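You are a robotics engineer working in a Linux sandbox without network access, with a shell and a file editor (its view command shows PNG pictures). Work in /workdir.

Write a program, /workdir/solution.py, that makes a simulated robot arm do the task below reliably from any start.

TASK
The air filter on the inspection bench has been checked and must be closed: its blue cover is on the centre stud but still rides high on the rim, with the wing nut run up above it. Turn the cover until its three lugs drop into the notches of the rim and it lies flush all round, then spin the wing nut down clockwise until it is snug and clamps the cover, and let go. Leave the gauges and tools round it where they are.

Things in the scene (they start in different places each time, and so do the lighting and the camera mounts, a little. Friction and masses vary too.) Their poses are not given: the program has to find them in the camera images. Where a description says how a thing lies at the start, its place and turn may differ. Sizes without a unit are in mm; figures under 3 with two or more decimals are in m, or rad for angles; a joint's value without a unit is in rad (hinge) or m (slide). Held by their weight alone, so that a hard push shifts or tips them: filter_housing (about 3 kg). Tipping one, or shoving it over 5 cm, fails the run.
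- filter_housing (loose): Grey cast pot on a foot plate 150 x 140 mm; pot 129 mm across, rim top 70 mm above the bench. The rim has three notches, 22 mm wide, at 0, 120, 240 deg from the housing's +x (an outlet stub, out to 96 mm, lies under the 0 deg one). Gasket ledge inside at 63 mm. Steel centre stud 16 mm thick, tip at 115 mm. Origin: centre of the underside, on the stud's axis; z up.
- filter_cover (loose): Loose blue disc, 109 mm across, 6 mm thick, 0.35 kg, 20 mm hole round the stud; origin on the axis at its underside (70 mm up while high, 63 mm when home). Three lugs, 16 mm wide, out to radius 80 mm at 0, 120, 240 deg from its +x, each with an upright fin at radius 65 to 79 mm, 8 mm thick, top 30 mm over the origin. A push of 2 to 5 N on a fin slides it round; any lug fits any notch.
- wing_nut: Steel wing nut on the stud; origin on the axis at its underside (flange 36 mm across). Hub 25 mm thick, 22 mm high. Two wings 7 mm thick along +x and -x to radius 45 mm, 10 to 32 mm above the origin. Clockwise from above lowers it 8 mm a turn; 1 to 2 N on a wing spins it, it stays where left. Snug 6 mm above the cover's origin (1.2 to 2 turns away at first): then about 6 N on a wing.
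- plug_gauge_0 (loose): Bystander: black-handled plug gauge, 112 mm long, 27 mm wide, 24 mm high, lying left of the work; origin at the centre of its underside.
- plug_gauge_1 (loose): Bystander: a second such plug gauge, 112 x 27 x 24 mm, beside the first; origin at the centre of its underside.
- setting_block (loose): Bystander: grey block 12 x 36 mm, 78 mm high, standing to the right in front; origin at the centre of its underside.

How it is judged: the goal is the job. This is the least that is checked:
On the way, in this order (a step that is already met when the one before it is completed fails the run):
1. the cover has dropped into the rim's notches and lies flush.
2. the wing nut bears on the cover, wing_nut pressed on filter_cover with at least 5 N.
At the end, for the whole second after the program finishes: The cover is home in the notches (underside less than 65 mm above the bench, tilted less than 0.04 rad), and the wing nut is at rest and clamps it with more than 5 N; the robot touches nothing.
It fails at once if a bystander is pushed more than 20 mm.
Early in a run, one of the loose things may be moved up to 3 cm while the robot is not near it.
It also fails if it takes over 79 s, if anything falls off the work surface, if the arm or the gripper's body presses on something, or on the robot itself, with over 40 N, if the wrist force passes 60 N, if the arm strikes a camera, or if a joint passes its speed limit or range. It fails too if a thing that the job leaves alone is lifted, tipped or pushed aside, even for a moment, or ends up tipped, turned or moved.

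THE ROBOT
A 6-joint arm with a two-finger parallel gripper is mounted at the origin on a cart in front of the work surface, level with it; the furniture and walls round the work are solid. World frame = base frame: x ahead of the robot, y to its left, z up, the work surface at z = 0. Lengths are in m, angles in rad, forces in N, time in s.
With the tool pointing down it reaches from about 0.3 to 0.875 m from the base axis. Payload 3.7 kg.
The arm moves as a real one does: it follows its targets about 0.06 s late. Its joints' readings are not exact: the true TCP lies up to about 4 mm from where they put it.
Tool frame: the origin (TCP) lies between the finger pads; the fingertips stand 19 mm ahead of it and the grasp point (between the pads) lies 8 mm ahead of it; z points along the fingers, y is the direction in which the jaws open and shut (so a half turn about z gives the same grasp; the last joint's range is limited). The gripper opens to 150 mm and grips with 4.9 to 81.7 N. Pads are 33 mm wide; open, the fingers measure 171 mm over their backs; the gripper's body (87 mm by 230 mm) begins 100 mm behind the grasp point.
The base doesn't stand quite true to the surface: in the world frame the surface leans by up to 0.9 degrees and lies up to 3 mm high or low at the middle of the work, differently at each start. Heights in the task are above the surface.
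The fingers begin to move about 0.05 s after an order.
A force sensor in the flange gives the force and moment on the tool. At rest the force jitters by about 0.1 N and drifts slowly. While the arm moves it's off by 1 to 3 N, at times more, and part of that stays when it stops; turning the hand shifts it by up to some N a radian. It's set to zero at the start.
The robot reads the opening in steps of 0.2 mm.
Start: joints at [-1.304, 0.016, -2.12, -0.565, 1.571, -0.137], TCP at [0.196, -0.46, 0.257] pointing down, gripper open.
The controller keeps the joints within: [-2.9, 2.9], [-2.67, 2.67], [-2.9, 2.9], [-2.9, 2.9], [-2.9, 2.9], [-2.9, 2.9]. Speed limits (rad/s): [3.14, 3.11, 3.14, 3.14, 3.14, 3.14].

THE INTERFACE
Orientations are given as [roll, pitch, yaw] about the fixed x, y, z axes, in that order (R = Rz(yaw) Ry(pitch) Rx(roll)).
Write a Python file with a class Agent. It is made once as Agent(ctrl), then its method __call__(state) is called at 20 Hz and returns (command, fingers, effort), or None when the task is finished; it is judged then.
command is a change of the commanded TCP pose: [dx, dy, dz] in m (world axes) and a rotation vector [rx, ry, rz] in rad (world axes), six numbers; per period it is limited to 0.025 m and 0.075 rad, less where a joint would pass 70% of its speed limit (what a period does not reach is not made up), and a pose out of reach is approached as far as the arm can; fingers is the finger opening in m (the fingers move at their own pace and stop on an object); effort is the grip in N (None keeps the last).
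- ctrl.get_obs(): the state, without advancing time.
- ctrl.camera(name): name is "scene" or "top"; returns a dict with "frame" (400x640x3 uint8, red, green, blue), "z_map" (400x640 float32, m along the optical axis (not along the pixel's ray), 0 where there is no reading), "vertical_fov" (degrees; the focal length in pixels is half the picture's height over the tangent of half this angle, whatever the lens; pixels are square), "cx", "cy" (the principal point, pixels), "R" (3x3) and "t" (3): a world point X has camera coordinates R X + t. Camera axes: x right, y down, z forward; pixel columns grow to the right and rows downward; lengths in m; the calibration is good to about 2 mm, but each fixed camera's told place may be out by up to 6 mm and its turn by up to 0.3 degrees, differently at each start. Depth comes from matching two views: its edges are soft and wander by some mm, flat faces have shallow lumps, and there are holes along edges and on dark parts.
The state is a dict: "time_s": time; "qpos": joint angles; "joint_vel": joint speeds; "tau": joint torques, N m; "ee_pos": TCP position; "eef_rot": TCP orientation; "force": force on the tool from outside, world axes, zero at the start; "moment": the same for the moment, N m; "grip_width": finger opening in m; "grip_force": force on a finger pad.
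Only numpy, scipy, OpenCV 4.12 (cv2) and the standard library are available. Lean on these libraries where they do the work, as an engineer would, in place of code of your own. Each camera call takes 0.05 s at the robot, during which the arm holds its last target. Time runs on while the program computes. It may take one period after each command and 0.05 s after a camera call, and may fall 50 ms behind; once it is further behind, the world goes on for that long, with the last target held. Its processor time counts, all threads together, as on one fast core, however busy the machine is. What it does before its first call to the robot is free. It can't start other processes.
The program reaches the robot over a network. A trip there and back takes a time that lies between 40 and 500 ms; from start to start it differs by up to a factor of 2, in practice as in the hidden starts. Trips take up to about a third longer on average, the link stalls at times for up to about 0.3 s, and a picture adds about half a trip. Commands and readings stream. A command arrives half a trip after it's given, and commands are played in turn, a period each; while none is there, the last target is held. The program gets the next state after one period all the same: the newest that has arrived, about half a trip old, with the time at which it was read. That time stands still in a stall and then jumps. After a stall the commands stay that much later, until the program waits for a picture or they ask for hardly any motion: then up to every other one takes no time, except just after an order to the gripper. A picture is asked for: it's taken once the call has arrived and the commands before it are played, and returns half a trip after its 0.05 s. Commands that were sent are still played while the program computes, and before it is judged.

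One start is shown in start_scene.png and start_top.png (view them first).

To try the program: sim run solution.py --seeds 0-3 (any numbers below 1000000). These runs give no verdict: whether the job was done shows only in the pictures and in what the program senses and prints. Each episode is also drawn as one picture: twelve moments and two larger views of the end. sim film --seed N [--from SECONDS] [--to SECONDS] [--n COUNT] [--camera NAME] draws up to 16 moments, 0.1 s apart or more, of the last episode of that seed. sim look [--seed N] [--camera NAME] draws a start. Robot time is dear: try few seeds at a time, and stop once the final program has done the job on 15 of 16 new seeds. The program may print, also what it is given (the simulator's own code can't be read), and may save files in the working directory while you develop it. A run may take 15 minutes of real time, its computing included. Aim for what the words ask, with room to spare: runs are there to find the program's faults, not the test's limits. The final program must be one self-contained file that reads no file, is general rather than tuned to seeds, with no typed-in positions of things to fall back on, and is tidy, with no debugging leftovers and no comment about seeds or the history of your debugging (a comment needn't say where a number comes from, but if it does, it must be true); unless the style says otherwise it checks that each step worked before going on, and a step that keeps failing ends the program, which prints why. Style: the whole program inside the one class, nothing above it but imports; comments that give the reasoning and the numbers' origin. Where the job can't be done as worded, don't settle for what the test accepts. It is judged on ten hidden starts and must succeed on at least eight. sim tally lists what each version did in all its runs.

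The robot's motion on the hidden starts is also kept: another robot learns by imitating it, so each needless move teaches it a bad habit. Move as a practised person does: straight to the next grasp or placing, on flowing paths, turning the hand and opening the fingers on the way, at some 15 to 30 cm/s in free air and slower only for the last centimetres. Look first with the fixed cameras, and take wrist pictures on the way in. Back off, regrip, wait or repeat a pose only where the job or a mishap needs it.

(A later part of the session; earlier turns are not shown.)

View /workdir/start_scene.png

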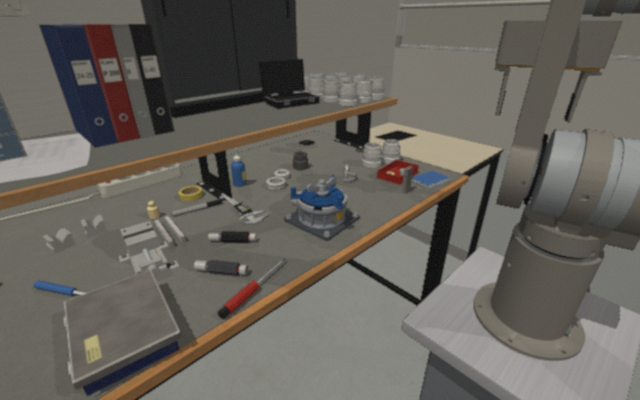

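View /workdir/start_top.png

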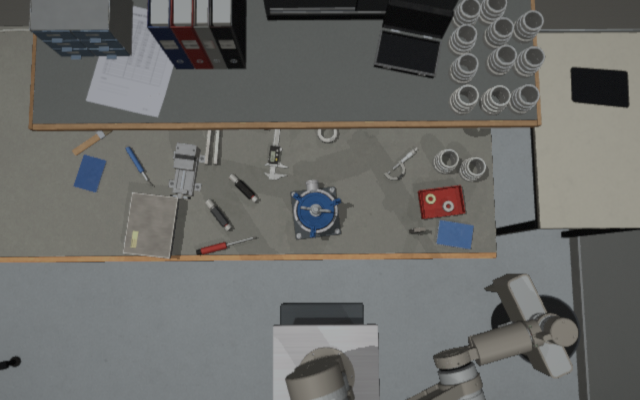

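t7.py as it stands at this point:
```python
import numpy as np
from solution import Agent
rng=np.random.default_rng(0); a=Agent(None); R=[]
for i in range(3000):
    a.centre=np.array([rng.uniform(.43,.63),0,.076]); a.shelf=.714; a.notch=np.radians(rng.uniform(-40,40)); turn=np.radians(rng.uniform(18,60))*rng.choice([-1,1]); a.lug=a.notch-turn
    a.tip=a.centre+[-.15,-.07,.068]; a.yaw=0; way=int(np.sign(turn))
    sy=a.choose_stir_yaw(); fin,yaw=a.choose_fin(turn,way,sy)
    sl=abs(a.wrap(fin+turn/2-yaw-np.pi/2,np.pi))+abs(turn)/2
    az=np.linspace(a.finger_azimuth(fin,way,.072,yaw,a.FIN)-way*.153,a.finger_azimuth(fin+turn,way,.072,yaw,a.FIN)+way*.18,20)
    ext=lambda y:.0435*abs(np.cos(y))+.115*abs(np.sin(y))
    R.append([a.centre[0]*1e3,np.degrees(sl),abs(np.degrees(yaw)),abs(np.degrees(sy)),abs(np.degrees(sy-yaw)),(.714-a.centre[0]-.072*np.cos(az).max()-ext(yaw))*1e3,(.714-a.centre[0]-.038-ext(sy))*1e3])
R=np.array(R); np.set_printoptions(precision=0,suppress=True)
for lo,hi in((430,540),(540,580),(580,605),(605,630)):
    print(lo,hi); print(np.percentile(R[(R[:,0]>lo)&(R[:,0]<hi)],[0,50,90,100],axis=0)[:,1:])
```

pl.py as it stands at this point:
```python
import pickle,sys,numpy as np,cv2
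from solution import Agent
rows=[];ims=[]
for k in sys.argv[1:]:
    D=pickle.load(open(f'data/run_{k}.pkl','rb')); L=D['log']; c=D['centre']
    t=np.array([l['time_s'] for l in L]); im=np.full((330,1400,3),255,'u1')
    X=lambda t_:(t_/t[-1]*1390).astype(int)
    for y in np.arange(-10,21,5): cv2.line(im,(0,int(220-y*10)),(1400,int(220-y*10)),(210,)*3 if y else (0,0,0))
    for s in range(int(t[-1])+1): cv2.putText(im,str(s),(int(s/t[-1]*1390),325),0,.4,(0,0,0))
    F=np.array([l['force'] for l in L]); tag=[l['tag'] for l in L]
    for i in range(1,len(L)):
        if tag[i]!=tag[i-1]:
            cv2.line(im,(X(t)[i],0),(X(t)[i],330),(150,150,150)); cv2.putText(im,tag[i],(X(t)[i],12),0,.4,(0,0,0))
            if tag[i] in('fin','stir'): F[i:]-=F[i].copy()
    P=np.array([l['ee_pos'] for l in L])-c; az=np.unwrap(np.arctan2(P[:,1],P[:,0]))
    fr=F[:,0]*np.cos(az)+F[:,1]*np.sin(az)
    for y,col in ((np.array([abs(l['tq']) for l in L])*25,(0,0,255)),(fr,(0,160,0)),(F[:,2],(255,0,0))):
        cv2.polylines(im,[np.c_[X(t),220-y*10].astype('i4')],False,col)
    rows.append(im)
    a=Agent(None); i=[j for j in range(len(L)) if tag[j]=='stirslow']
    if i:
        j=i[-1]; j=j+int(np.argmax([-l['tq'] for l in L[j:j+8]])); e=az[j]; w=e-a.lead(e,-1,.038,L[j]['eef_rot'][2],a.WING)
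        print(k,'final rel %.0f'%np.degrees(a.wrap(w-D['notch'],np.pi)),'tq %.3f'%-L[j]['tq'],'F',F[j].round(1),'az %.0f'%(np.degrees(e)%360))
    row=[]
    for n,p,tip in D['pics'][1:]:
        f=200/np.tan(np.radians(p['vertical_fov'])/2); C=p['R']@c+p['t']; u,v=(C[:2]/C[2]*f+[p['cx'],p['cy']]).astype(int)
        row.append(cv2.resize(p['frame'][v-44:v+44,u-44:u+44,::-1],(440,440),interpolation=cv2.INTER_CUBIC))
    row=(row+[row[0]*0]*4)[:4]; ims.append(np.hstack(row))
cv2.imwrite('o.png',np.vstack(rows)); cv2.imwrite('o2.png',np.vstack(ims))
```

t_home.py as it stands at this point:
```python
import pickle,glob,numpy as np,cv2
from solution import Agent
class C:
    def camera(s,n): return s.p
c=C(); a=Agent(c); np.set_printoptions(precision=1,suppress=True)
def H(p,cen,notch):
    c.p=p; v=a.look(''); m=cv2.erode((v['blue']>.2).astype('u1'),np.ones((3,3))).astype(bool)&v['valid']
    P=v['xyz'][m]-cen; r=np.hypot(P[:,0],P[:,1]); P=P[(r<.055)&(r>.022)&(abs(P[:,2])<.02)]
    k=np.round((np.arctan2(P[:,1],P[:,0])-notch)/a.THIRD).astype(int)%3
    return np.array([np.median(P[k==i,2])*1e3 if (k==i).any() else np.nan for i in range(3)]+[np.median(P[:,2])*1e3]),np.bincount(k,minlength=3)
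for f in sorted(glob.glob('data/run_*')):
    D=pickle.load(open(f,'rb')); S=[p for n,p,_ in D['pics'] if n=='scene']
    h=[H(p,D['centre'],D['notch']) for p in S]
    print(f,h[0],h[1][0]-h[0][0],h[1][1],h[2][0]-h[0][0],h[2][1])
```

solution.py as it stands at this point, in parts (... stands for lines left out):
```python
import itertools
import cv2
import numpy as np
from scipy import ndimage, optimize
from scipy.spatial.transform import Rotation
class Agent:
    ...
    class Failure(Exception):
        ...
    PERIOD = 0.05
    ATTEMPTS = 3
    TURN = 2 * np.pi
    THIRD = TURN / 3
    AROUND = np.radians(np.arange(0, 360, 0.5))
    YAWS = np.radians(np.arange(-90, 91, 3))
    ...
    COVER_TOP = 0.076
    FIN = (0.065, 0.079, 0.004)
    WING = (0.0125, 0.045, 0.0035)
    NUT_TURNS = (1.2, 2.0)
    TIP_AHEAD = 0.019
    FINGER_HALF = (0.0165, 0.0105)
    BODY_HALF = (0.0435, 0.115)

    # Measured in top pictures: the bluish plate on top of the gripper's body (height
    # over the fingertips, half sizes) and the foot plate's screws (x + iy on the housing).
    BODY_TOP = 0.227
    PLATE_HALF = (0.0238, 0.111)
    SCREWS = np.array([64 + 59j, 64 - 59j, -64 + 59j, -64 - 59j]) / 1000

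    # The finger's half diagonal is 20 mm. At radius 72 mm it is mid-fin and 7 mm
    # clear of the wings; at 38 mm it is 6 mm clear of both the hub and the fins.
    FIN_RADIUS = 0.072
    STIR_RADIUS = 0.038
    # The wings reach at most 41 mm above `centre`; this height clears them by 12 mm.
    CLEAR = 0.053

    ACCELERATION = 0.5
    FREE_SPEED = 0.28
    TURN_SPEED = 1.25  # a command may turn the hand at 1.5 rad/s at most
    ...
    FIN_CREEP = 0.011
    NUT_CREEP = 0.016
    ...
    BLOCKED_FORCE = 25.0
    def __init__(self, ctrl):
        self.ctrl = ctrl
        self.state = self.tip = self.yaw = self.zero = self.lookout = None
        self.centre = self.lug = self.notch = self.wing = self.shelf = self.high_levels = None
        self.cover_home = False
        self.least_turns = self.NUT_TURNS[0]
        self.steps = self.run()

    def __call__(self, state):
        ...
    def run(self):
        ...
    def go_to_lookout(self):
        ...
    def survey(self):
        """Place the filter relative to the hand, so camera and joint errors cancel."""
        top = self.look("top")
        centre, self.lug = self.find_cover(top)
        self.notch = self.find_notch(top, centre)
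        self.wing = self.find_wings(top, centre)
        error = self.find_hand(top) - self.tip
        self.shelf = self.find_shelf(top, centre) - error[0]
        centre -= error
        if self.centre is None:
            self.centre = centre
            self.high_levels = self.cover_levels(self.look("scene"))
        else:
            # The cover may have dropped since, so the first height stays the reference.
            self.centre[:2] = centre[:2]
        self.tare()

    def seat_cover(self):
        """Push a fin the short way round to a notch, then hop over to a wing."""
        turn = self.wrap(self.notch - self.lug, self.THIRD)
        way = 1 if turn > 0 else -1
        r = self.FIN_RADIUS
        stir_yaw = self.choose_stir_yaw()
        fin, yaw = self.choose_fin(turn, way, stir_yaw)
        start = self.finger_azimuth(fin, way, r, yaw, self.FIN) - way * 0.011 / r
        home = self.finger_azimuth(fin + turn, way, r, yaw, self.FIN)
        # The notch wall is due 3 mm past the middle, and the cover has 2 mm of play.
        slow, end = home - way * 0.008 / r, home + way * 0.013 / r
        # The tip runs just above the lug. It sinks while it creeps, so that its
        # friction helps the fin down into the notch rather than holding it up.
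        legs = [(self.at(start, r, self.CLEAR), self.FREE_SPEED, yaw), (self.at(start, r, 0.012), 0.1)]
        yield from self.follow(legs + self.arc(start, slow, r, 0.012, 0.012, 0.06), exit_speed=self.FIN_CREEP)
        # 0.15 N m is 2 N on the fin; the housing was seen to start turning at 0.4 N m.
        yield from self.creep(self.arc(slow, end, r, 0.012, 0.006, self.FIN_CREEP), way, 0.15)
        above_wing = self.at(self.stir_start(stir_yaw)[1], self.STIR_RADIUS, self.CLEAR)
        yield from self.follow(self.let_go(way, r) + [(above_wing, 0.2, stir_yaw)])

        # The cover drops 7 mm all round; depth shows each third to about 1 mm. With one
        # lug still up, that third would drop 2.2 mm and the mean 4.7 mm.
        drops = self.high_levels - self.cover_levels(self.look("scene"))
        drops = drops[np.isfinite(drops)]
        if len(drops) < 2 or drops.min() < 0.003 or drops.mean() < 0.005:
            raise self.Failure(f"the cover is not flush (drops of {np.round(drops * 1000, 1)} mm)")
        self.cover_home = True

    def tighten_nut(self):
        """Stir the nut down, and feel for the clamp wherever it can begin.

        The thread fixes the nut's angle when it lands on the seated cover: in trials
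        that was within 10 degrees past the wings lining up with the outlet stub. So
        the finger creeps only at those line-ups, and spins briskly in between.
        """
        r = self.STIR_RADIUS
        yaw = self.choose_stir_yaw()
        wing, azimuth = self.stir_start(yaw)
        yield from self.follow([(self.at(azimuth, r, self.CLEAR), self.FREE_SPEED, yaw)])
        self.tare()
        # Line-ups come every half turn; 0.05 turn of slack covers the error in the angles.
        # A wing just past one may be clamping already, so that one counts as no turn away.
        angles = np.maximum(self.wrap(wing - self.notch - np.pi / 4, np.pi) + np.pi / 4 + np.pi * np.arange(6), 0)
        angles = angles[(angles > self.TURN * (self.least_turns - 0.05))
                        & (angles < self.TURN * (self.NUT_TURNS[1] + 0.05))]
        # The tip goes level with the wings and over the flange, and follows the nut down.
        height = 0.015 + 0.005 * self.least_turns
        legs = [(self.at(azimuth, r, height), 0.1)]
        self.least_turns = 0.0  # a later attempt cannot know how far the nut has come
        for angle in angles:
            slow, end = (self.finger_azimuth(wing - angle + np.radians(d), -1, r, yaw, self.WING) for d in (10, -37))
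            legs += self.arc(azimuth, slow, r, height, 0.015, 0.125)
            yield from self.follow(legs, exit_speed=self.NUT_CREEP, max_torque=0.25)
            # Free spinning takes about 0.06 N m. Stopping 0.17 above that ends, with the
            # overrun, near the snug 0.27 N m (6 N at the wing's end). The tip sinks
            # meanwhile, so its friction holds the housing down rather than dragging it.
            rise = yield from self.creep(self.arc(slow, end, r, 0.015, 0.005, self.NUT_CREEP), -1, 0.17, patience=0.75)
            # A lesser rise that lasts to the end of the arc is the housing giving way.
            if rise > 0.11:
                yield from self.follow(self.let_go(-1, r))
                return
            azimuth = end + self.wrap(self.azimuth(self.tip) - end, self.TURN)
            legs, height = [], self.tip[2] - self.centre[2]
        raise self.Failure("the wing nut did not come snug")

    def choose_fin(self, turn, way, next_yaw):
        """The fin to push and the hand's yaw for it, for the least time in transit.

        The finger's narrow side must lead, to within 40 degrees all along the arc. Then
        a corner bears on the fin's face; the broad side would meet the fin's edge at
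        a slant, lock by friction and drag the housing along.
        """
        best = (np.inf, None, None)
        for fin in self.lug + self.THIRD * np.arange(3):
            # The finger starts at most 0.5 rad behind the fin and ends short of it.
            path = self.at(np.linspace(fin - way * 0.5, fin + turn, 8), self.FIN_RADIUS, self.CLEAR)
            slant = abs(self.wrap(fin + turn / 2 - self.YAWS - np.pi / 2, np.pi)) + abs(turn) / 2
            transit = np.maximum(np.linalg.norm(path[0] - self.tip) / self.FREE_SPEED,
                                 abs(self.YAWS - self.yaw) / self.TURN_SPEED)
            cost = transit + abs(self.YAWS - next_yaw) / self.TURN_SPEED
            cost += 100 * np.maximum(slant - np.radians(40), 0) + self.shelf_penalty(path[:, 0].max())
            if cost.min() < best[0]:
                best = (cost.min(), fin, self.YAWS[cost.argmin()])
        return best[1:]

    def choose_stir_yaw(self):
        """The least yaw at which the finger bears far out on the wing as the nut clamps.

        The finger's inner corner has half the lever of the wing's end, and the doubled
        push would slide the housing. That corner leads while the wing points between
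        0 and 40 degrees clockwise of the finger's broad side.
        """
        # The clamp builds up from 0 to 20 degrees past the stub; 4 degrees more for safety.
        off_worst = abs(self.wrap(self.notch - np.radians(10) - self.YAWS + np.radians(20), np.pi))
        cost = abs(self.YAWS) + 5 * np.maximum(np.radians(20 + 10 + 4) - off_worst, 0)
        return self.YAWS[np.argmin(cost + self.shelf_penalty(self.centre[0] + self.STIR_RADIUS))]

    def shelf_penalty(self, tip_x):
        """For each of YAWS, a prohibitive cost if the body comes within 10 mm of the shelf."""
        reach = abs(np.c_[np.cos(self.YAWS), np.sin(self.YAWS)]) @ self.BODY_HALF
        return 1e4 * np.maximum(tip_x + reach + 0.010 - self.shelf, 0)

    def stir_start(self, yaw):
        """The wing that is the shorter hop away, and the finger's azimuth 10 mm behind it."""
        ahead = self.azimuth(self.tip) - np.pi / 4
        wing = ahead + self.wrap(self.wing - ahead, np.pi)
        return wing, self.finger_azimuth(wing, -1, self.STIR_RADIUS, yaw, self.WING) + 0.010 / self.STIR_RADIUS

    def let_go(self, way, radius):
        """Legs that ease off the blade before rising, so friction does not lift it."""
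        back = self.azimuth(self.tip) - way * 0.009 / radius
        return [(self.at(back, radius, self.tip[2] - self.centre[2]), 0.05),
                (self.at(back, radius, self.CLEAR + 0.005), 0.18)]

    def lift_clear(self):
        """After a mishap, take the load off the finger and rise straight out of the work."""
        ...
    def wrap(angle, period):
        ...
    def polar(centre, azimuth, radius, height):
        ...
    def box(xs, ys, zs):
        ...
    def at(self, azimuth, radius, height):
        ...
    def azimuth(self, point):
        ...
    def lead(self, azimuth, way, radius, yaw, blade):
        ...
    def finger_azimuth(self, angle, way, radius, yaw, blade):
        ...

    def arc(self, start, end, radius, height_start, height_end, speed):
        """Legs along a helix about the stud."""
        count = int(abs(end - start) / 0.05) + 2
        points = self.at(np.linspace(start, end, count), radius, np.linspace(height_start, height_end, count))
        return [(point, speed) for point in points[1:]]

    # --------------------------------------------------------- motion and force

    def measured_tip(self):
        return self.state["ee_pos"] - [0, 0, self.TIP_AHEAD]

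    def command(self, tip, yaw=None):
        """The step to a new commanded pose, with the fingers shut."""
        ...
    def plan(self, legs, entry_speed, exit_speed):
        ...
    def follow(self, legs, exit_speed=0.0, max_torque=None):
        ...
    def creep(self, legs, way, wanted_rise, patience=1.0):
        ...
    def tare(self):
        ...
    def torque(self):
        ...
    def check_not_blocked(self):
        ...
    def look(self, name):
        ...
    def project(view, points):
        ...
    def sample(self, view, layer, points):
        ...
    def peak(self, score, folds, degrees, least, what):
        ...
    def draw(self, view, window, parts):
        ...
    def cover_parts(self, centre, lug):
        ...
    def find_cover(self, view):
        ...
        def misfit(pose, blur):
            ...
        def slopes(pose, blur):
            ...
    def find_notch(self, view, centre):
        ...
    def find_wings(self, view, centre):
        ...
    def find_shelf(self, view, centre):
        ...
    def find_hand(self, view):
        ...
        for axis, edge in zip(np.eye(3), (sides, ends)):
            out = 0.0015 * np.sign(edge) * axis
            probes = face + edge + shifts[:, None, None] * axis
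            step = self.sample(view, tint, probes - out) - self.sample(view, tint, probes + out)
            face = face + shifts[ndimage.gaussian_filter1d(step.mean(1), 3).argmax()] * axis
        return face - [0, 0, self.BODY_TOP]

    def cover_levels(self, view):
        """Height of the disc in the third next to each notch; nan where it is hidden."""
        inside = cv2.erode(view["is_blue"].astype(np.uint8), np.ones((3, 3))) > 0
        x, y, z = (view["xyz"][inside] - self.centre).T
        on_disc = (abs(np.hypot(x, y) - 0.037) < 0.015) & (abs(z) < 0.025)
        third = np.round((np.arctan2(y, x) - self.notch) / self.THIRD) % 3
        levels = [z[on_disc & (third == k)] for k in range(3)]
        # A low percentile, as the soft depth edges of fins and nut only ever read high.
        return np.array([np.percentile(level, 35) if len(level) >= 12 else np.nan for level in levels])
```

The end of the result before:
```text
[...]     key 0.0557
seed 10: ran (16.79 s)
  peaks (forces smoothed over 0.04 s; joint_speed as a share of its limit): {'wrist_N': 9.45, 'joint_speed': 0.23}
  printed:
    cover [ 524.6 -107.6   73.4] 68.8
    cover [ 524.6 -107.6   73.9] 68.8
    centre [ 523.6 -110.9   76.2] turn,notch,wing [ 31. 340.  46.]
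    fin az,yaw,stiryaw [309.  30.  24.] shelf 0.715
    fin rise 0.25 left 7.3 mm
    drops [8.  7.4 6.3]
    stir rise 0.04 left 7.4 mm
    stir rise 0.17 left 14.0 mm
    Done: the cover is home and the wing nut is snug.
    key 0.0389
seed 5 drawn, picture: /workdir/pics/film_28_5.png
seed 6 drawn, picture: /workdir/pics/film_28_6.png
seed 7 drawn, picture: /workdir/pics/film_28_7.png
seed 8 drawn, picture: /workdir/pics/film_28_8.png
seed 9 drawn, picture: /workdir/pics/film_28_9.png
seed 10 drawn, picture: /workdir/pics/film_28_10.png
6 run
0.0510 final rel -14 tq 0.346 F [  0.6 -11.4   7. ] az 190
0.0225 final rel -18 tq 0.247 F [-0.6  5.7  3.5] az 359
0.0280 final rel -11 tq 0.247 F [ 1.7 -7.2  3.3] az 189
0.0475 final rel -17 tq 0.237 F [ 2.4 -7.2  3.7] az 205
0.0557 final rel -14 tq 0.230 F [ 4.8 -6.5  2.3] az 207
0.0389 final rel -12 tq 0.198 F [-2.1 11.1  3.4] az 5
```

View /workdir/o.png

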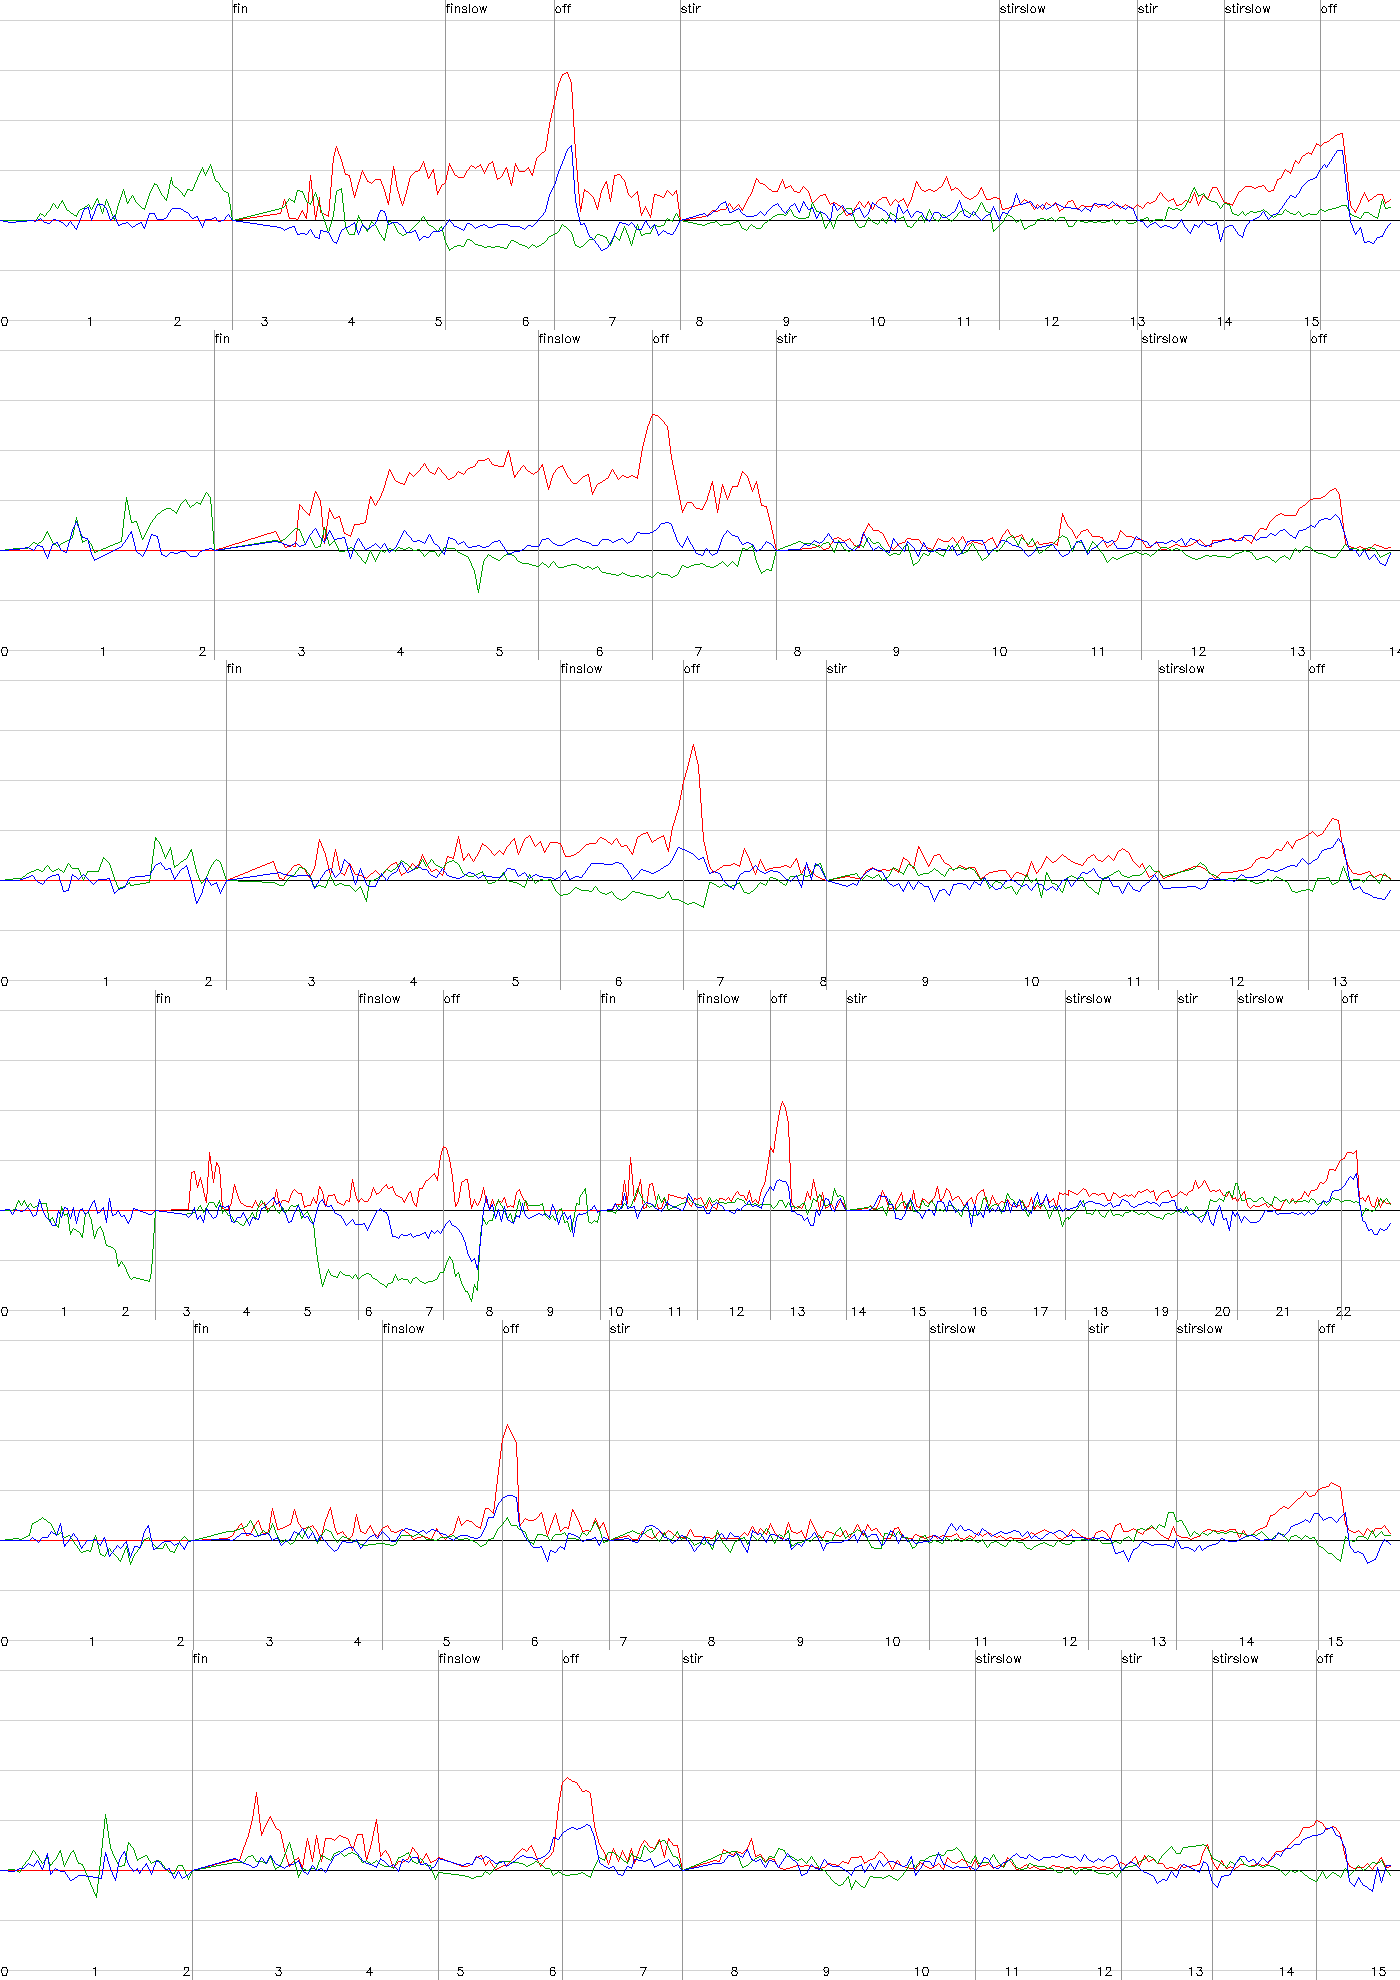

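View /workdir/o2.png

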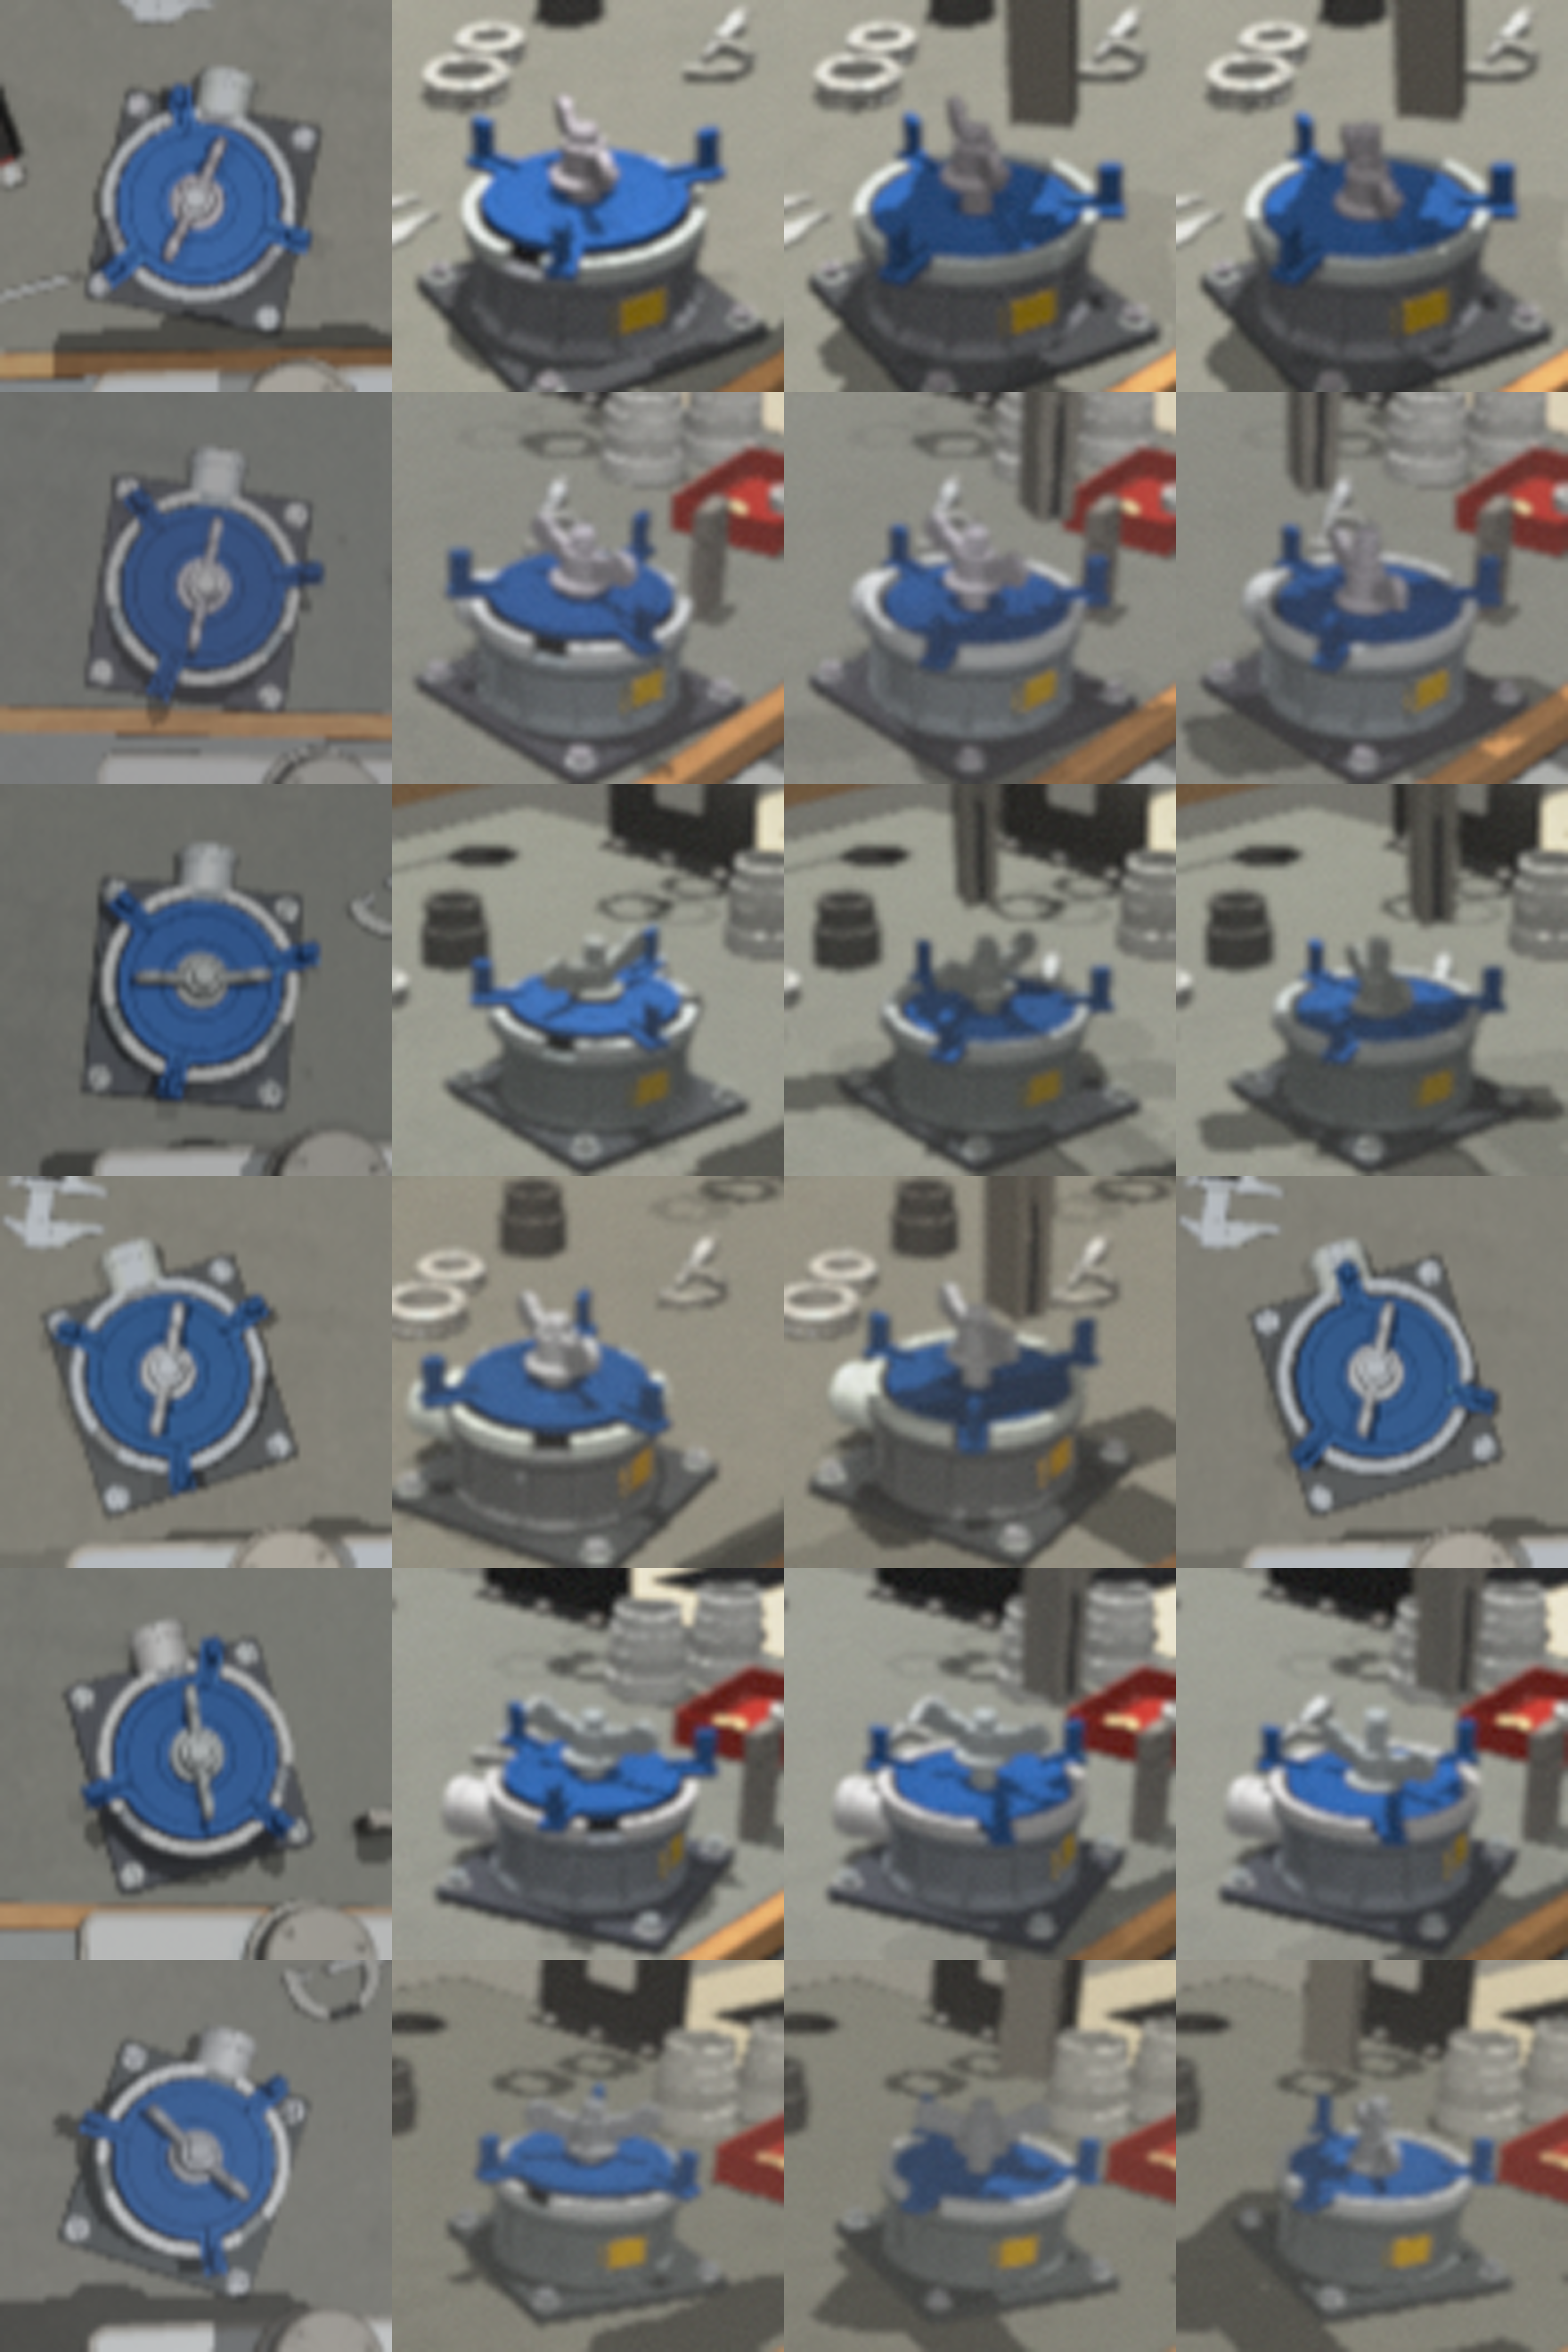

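```bash
cd /workdir; python - <<'E'
s=open('solution.py').read()
def rep(a,b):
    global s
    assert s.count(a)==1,a
    s=s.replace(a,b)
def between(a,b,new):
    global s
    i=s.index(a); j=s.index(b,i); s=s[:i]+new+s[j:]
rep('''    # The finger's half diagonal is 20 mm. At radius 72 mm it is mid-fin and 7 mm
    # clear of the wings; at 38 mm it is 6 mm clear of both the hub and the fins.
    FIN_RADIUS = 0.072
''','''    # The finger's half diagonal is 20 mm: at this radius it clears hub and fins by 6 mm.
''')
rep("self.shelf = self.high_levels = None","self.shelf = None\n        self.pot = self.high_levels = None")
rep('''        top = self.look("top")
        centre, self.lug''','''        top, scene = self.look("top"), self.look("scene")
        centre, self.lug''')
rep('''self.cover_levels(self.look("scene"))
        else''','''self.cover_levels(scene, centre)
        else''')
rep('''            self.centre[:2] = centre[:2]
''','''            self.centre[:2] = centre[:2]
        self.pot = self.find_pot(scene)
''')
between("        r = self.FIN_RADIUS\n","    def tighten_nut",'''        stir_yaw = self.choose_stir_yaw()
        fin, yaw = self.choose_fin(turn, way, stir_yaw)
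        # Start 11 mm (0.15 rad) short of the fin and creep from 8 mm short of the notch.
        # Its far wall is due 3 mm past the middle, plus the cover's 2 mm of play.
        start, slow, end = fin - way * 0.15, fin + turn - way * 0.11, fin + turn + way * 0.18
        # The tip runs just above the lug. It sinks while it creeps, so that its
        # friction helps the fin down into the notch rather than holding it up.
        legs = [(self.behind_fin(start, way, yaw, self.CLEAR), self.FREE_SPEED, yaw),
                (self.behind_fin(start, way, yaw, 0.012), 0.1)]
        legs += [(self.behind_fin(angle, way, yaw, 0.012), 0.06) for angle in np.linspace(start, slow, 30)[1:]]
        yield from self.follow(legs, exit_speed=self.FIN_CREEP)
        legs = [(self.behind_fin(angle, way, yaw, height), self.FIN_CREEP)
                for angle, height in np.linspace((slow, 0.012), (end, 0.006), 10)[1:]]
        # 0.15 N m is 2 N on the fin; the housing was seen to start turning at 0.4 N m.
        yield from self.creep(legs, way, 0.15)
        above_wing = self.at(self.stir_start(stir_yaw)[1], self.STIR_RADIUS, self.CLEAR)
        yield from self.follow(self.let_go(way) + [(above_wing, 0.2, stir_yaw)])
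        self.check_cover()

    def check_cover(self):
        """Make sure that the cover lies flush and the housing is still where it was."""
        scene = self.look("scene")
        shift = np.r_[self.find_pot(scene) - self.pot, 0]
        # The cover drops 7 mm all round; depth shows each third to about 1 mm. With one
        # lug still up, that third would drop 2.2 mm and the mean 4.7 mm.
        drops = self.high_levels - self.cover_levels(scene, self.centre + shift)
        drops = drops[np.isfinite(drops)]
        if len(drops) < 2 or drops.min() < 0.003 or drops.mean() < 0.005:
            raise self.Failure(f"the cover is not flush (drops of {np.round(drops * 1000, 1)} mm)")
        self.cover_home = True
        if np.linalg.norm(shift) > 0.006:  # the finger's clearance while it stirs
            raise self.Failure("the housing has shifted")

''')
rep("(self.finger_azimuth(wing - angle + np.radians(d), -1, r, yaw, self.WING) for d in (10, -37))","(self.behind_wing(wing - angle + np.radians(d), yaw) for d in (10, -37))")
rep("self.arc(azimuth, slow, r, height, 0.015, 0.125)","self.helix(azimuth, slow, height, 0.015, 0.125)")
rep("self.arc(slow, end, r, 0.015, 0.005, self.NUT_CREEP), -1, 0.17,","self.helix(slow, end, 0.015, 0.005, self.NUT_CREEP), -1, 0.18,")
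rep("Stopping 0.17 above","Stopping 0.18 above")
rep("if rise > 0.11:","if rise > 0.09:")
rep("self.let_go(-1, r)","self.let_go(-1)")
rep('''        The finger's narrow side must lead, to within 40 degrees all along the arc. Then
        a corner bears on the fin's face; the broad side would meet the fin's edge at
        a slant, lock by friction and drag the housing along.
''','''        The finger's narrow side must lead, to within 40 degrees all along the arc: with
        a corner of the broad side on the fin, the other corner would foul the wings.
''')
rep("self.at(np.linspace(fin - way * 0.5, fin + turn, 8), self.FIN_RADIUS, self.CLEAR)","self.at(np.linspace(fin - way * 0.5, fin + turn, 8), self.FIN[1], self.CLEAR)")
between("    def choose_stir_yaw","    def shelf_penalty",'''    def choose_stir_yaw(self):
        """The least yaw at which the finger bears far out on the wing as the nut clamps.

        The lever varies from 20 to 45 mm with the yaw. Below about 36 mm, the push for
        the snug torque comes near the 8 N at which the housing was seen to slide.
        """
        # The clamp is highest when the wing is 8 to 20 degrees past the stub.
        ahead, outward = self.leading_corner(self.notch - np.radians([[8], [20]]), -1, self.YAWS)
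        lever = np.sqrt(self.STIR_RADIUS ** 2 - (ahead + self.WING[2]) ** 2) + outward
        cost = abs(self.YAWS) + 100 * np.maximum(0.036 - lever.min(0), 0)
        return self.YAWS[np.argmin(cost + self.shelf_penalty(self.centre[0] + self.STIR_RADIUS))]

''')
rep("self.finger_azimuth(wing, -1, self.STIR_RADIUS, yaw, self.WING)","self.behind_wing(wing, yaw)")
rep('''    def let_go(self, way, radius):
        """Legs that ease off the blade before rising, so friction does not lift it."""
''','''    def let_go(self, way):
        """Legs that ease 9 mm off the blade before rising, so friction does not lift it."""
        radius = np.linalg.norm((self.tip - self.centre)[:2])
''')
between("    def lead(","    # --------------------------------------------------------- motion",'''    def leading_corner(self, angle, way, yaw):
        """How far ahead of the finger's middle, and outward, its corner meets a blade."""
        cos, sin = np.cos(angle - yaw), np.sin(angle - yaw)
        half_x, half_y = self.FINGER_HALF
        outward = -way * np.sign(sin * cos) * (half_x * abs(cos) - half_y * abs(sin))
        return half_x * abs(sin) + half_y * abs(cos), outward

    def behind_fin(self, angle, way, yaw, height):
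        """Where the tip is when it bears on the middle of a fin that stands at this angle.

        A corner that strayed off the 14 mm face would hook the fin and drag the housing.
        Within 15 degrees of flush the contact passes gradually to the other corner.
        """
        ahead, outward = self.leading_corner(angle, way, yaw)
        outward *= min(1, abs(self.wrap(angle - yaw, np.pi / 2)) / np.radians(15))
        place = np.mean(self.FIN[:2]) - outward - 1j * way * (ahead + self.FIN[2])
        return self.at(angle + np.angle(place), abs(place), height)

    def behind_wing(self, angle, yaw):
        """The stirring finger's azimuth when it bears on a wing that stands at this angle."""
        ahead, _ = self.leading_corner(angle, -1, yaw)
        return angle + np.arcsin((ahead + self.WING[2]) / self.STIR_RADIUS)

    def helix(self, start, end, height_start, height_end, speed):
        """Legs round the stud at the stirring radius."""
        count = int(abs(end - start) / 0.05) + 2
        azimuths, heights = np.linspace((start, height_start), (end, height_end), count)[1:].T
        return [(point, speed) for point in self.at(azimuths, self.STIR_RADIUS, heights)]

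''')
rep('''    def cover_levels(self, view):''','''    def find_pot(self, view):
        """The pot's axis from its near wall in the scene camera; only its changes are used."""
        points = view["xyz"][view["valid"]] - self.centre
        wall = points[(abs(points[:, 2] + 0.04) < 0.015) & (np.hypot(points[:, 0], points[:, 1]) < 0.095), :2]
        if len(wall) < 100:
            raise self.Failure("cannot see the pot")
        # In depth the wall shows a radius of about 60 mm; the robust loss ignores the stub.
        return optimize.least_squares(lambda axis: np.hypot(*(wall - axis).T) - 0.06, np.zeros(2),
                                      loss="cauchy", f_scale=0.003).x

    def cover_levels(self, view, centre):''')
rep('(view["xyz"][inside] - self.centre)','(view["xyz"][inside] - centre)')
open('solution.py','w').write(s)
w=open('wrap.txt').read().replace("def cover_levels(s,v):","def cover_levels(s,v,c):").replace("super().cover_levels(v)","super().cover_levels(v,c)").replace("r<.11","r<.09").replace("round(1))\n        return r\n    def creep","round(1),'shift',((c-s.centre)*1e3).round(1))\n        return r\n    def creep")
w=w.replace("            s.rec.camera('scene')\n","            print('total shift',((s.find_pot(s.look('scene'))-s.pot)*1e3).round(1))\n")
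open('wrap.txt','w').write(w)
p=open('pl.py').read().replace("w=e-a.lead(e,-1,.038,L[j]['eef_rot'][2],a.WING)","w=__import__('scipy.optimize').optimize.brentq(lambda w:a.behind_wing(w,L[j]['eef_rot'][2])-e,e-1,e)")
open('pl.py','w').write(p)
E
cat > t7.py <<'E'
import numpy as np,pickle,glob
from solution import Agent
rng=np.random.default_rng(0); a=Agent(None); R=[]
u=np.linspace(-1,1,30); o=np.ones(30); OL=np.r_[u,u,o,-o]*.0165+1j*np.r_[o,-o,u,u]*.0105
for i in range(1500):
    a.centre=np.array([rng.uniform(.43,.63),0,.076]); a.shelf=.714; a.notch=np.radians(rng.uniform(-35,35)); turn=np.radians(rng.uniform(18,60))*rng.choice([-1,1]); a.lug=a.notch-turn
    a.tip=a.centre+[-.15,-.07,.068]; a.yaw=0; way=int(np.sign(turn))
    sy=a.choose_stir_yaw(); fin,yaw=a.choose_fin(turn,way,sy)
    ext=lambda y:.0435*abs(np.cos(y))+.115*abs(np.sin(y))
    xs=[];rm=[];gap=[]
    for an in np.linspace(fin-way*.15,fin+turn+way*.18,20):
        p=a.behind_fin(an,way,yaw,0)-a.centre; q=(p[0]+1j*p[1]+OL*np.exp(1j*yaw))*np.exp(-1j*an); xs.append(p[0]); rm.append(abs(q).min())
        gap.append((way*q.imag)[(q.real>.065)&(q.real<.079)].max()+.004)
    w=a.notch-np.radians(15); z=a.behind_wing(w,sy); q=(.038*np.exp(1j*z)+OL*np.exp(1j*sy))*np.exp(-1j*w); q=q[q.real<.045]
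    R.append([a.centre[0]*1e3,abs(np.degrees(yaw)),abs(np.degrees(sy)),abs(np.degrees(sy-yaw)),(.714-a.centre[0]-max(xs)-ext(yaw))*1e3,(.714-a.centre[0]-.038-ext(sy))*1e3,min(rm)*1e3,abs(np.array(gap)).max()*1e3,q[q.imag.argmin()].real*1e3,q.imag.min()*1e3])
R=np.array(R); np.set_printoptions(precision=1,suppress=True); print('yaw stiryaw dyaw shelf1 shelf2 rmin gap lever winggap')
for lo,hi in((430,540),(540,580),(580,605),(605,630)):
    print(lo,hi); print(np.percentile(R[(R[:,0]>lo)&(R[:,0]<hi)],[0,50,90,100],axis=0)[:,1:])
class C:
    def camera(s,n): return s.p
c=C(); a=Agent(c)
for f in sorted(glob.glob('data/run_*')):
    D=pickle.load(open(f,'rb')); a.centre=D['centre']; r=[]
    for n,c.p,_ in D['pics']:
        if n=='scene': r.append(a.find_pot(a.look(''))*1e3)
    print(f,r[0],*(np.array(r[1:])-r[0]))
E
python t7.py
```

```text
yaw stiryaw dyaw shelf1 shelf2 rmin gap lever winggap
430 540
[[  0.    0.    0.   20.1  28.4  52.6   0.   38.3   3.5]
 [ 21.   18.    3.  136.6 117.7  52.7   0.1  44.3   4.1]
 [ 39.   39.   15.  206.6 168.9  52.9   0.1  44.9   4.2]
 [ 54.   42.   30.  254.8 202.   60.2   0.1  45.    4.3]]
540 580
[[  0.    0.    0.   12.1  10.   52.6   0.   27.4   3.5]
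 [ 24.   21.    6.   69.8  38.5  52.7   0.1  44.2   4.1]
 [ 42.   39.   24.  118.9  78.7  52.9   0.1  44.8   4.2]
 [ 90.   42.   78.  145.9  92.2  59.9   0.1  45.    4.3]]
580 605
[[  0.    0.    0.   11.8  10.   52.6   0.   19.1   3.5]
 [ 12.    6.    6.   56.5  23.6  52.7   0.1  29.8   3.5]
 [ 63.   18.   66.   88.2  42.1  52.9   0.1  44.8   4.2]
 [ 84.   21.   87.  105.3  51.9  54.5   0.1  45.    4.3]]
605 630
[[ 0.   0.   0.  15.7  2.6 52.6  0.  18.8  3.5]
 [27.   0.  27.  45.7 12.9 52.7  0.1 24.6  3.5]
 [63.   3.  64.8 68.4 23.1 52.9  0.1 44.6  4.1]
 [81.   6.  81.  88.3 27.5 56.1  0.1 45.   4.3]]
data/run_0.0225.pkl [6.6 1.2] [-0.9  0.1] [-0.2  0.6]
data/run_0.0280.pkl [-2.8  1.3] [-0.   0.6] [ 0.5 -0.3]
data/run_0.0389.pkl [1.1 1.3] [1.5 0.4] [ 2.1 -1.7]
data/run_0.0475.pkl [ 8.6 23. ] [ -0.7 -20.7] [ -0.9 -20.6] [ -0.5 -20.8]
data/run_0.0491.pkl [8.  1.8] [-0.   0.3] [ 0.6 -3. ]
data/run_0.0494.pkl [3.8 1.7] [0.6 0.8] [0.7 0.2] [-0.2 -3.7]
data/run_0.0510.pkl [6.8 1.4] [0.9 0.6] [1.1 0.7]
data/run_0.0513.pkl [1.5 2.5] [-1.   1.2] [-0.2  0.3]
data/run_0.0557.pkl [1.3 3.5] [-0.2 -0.8] [-1.  -1.9]
data/run_0.0598.pkl [0.7 1.6] [-0.7 -1.4] [-0.2 -1. ] [-0.4 -1.4]
```

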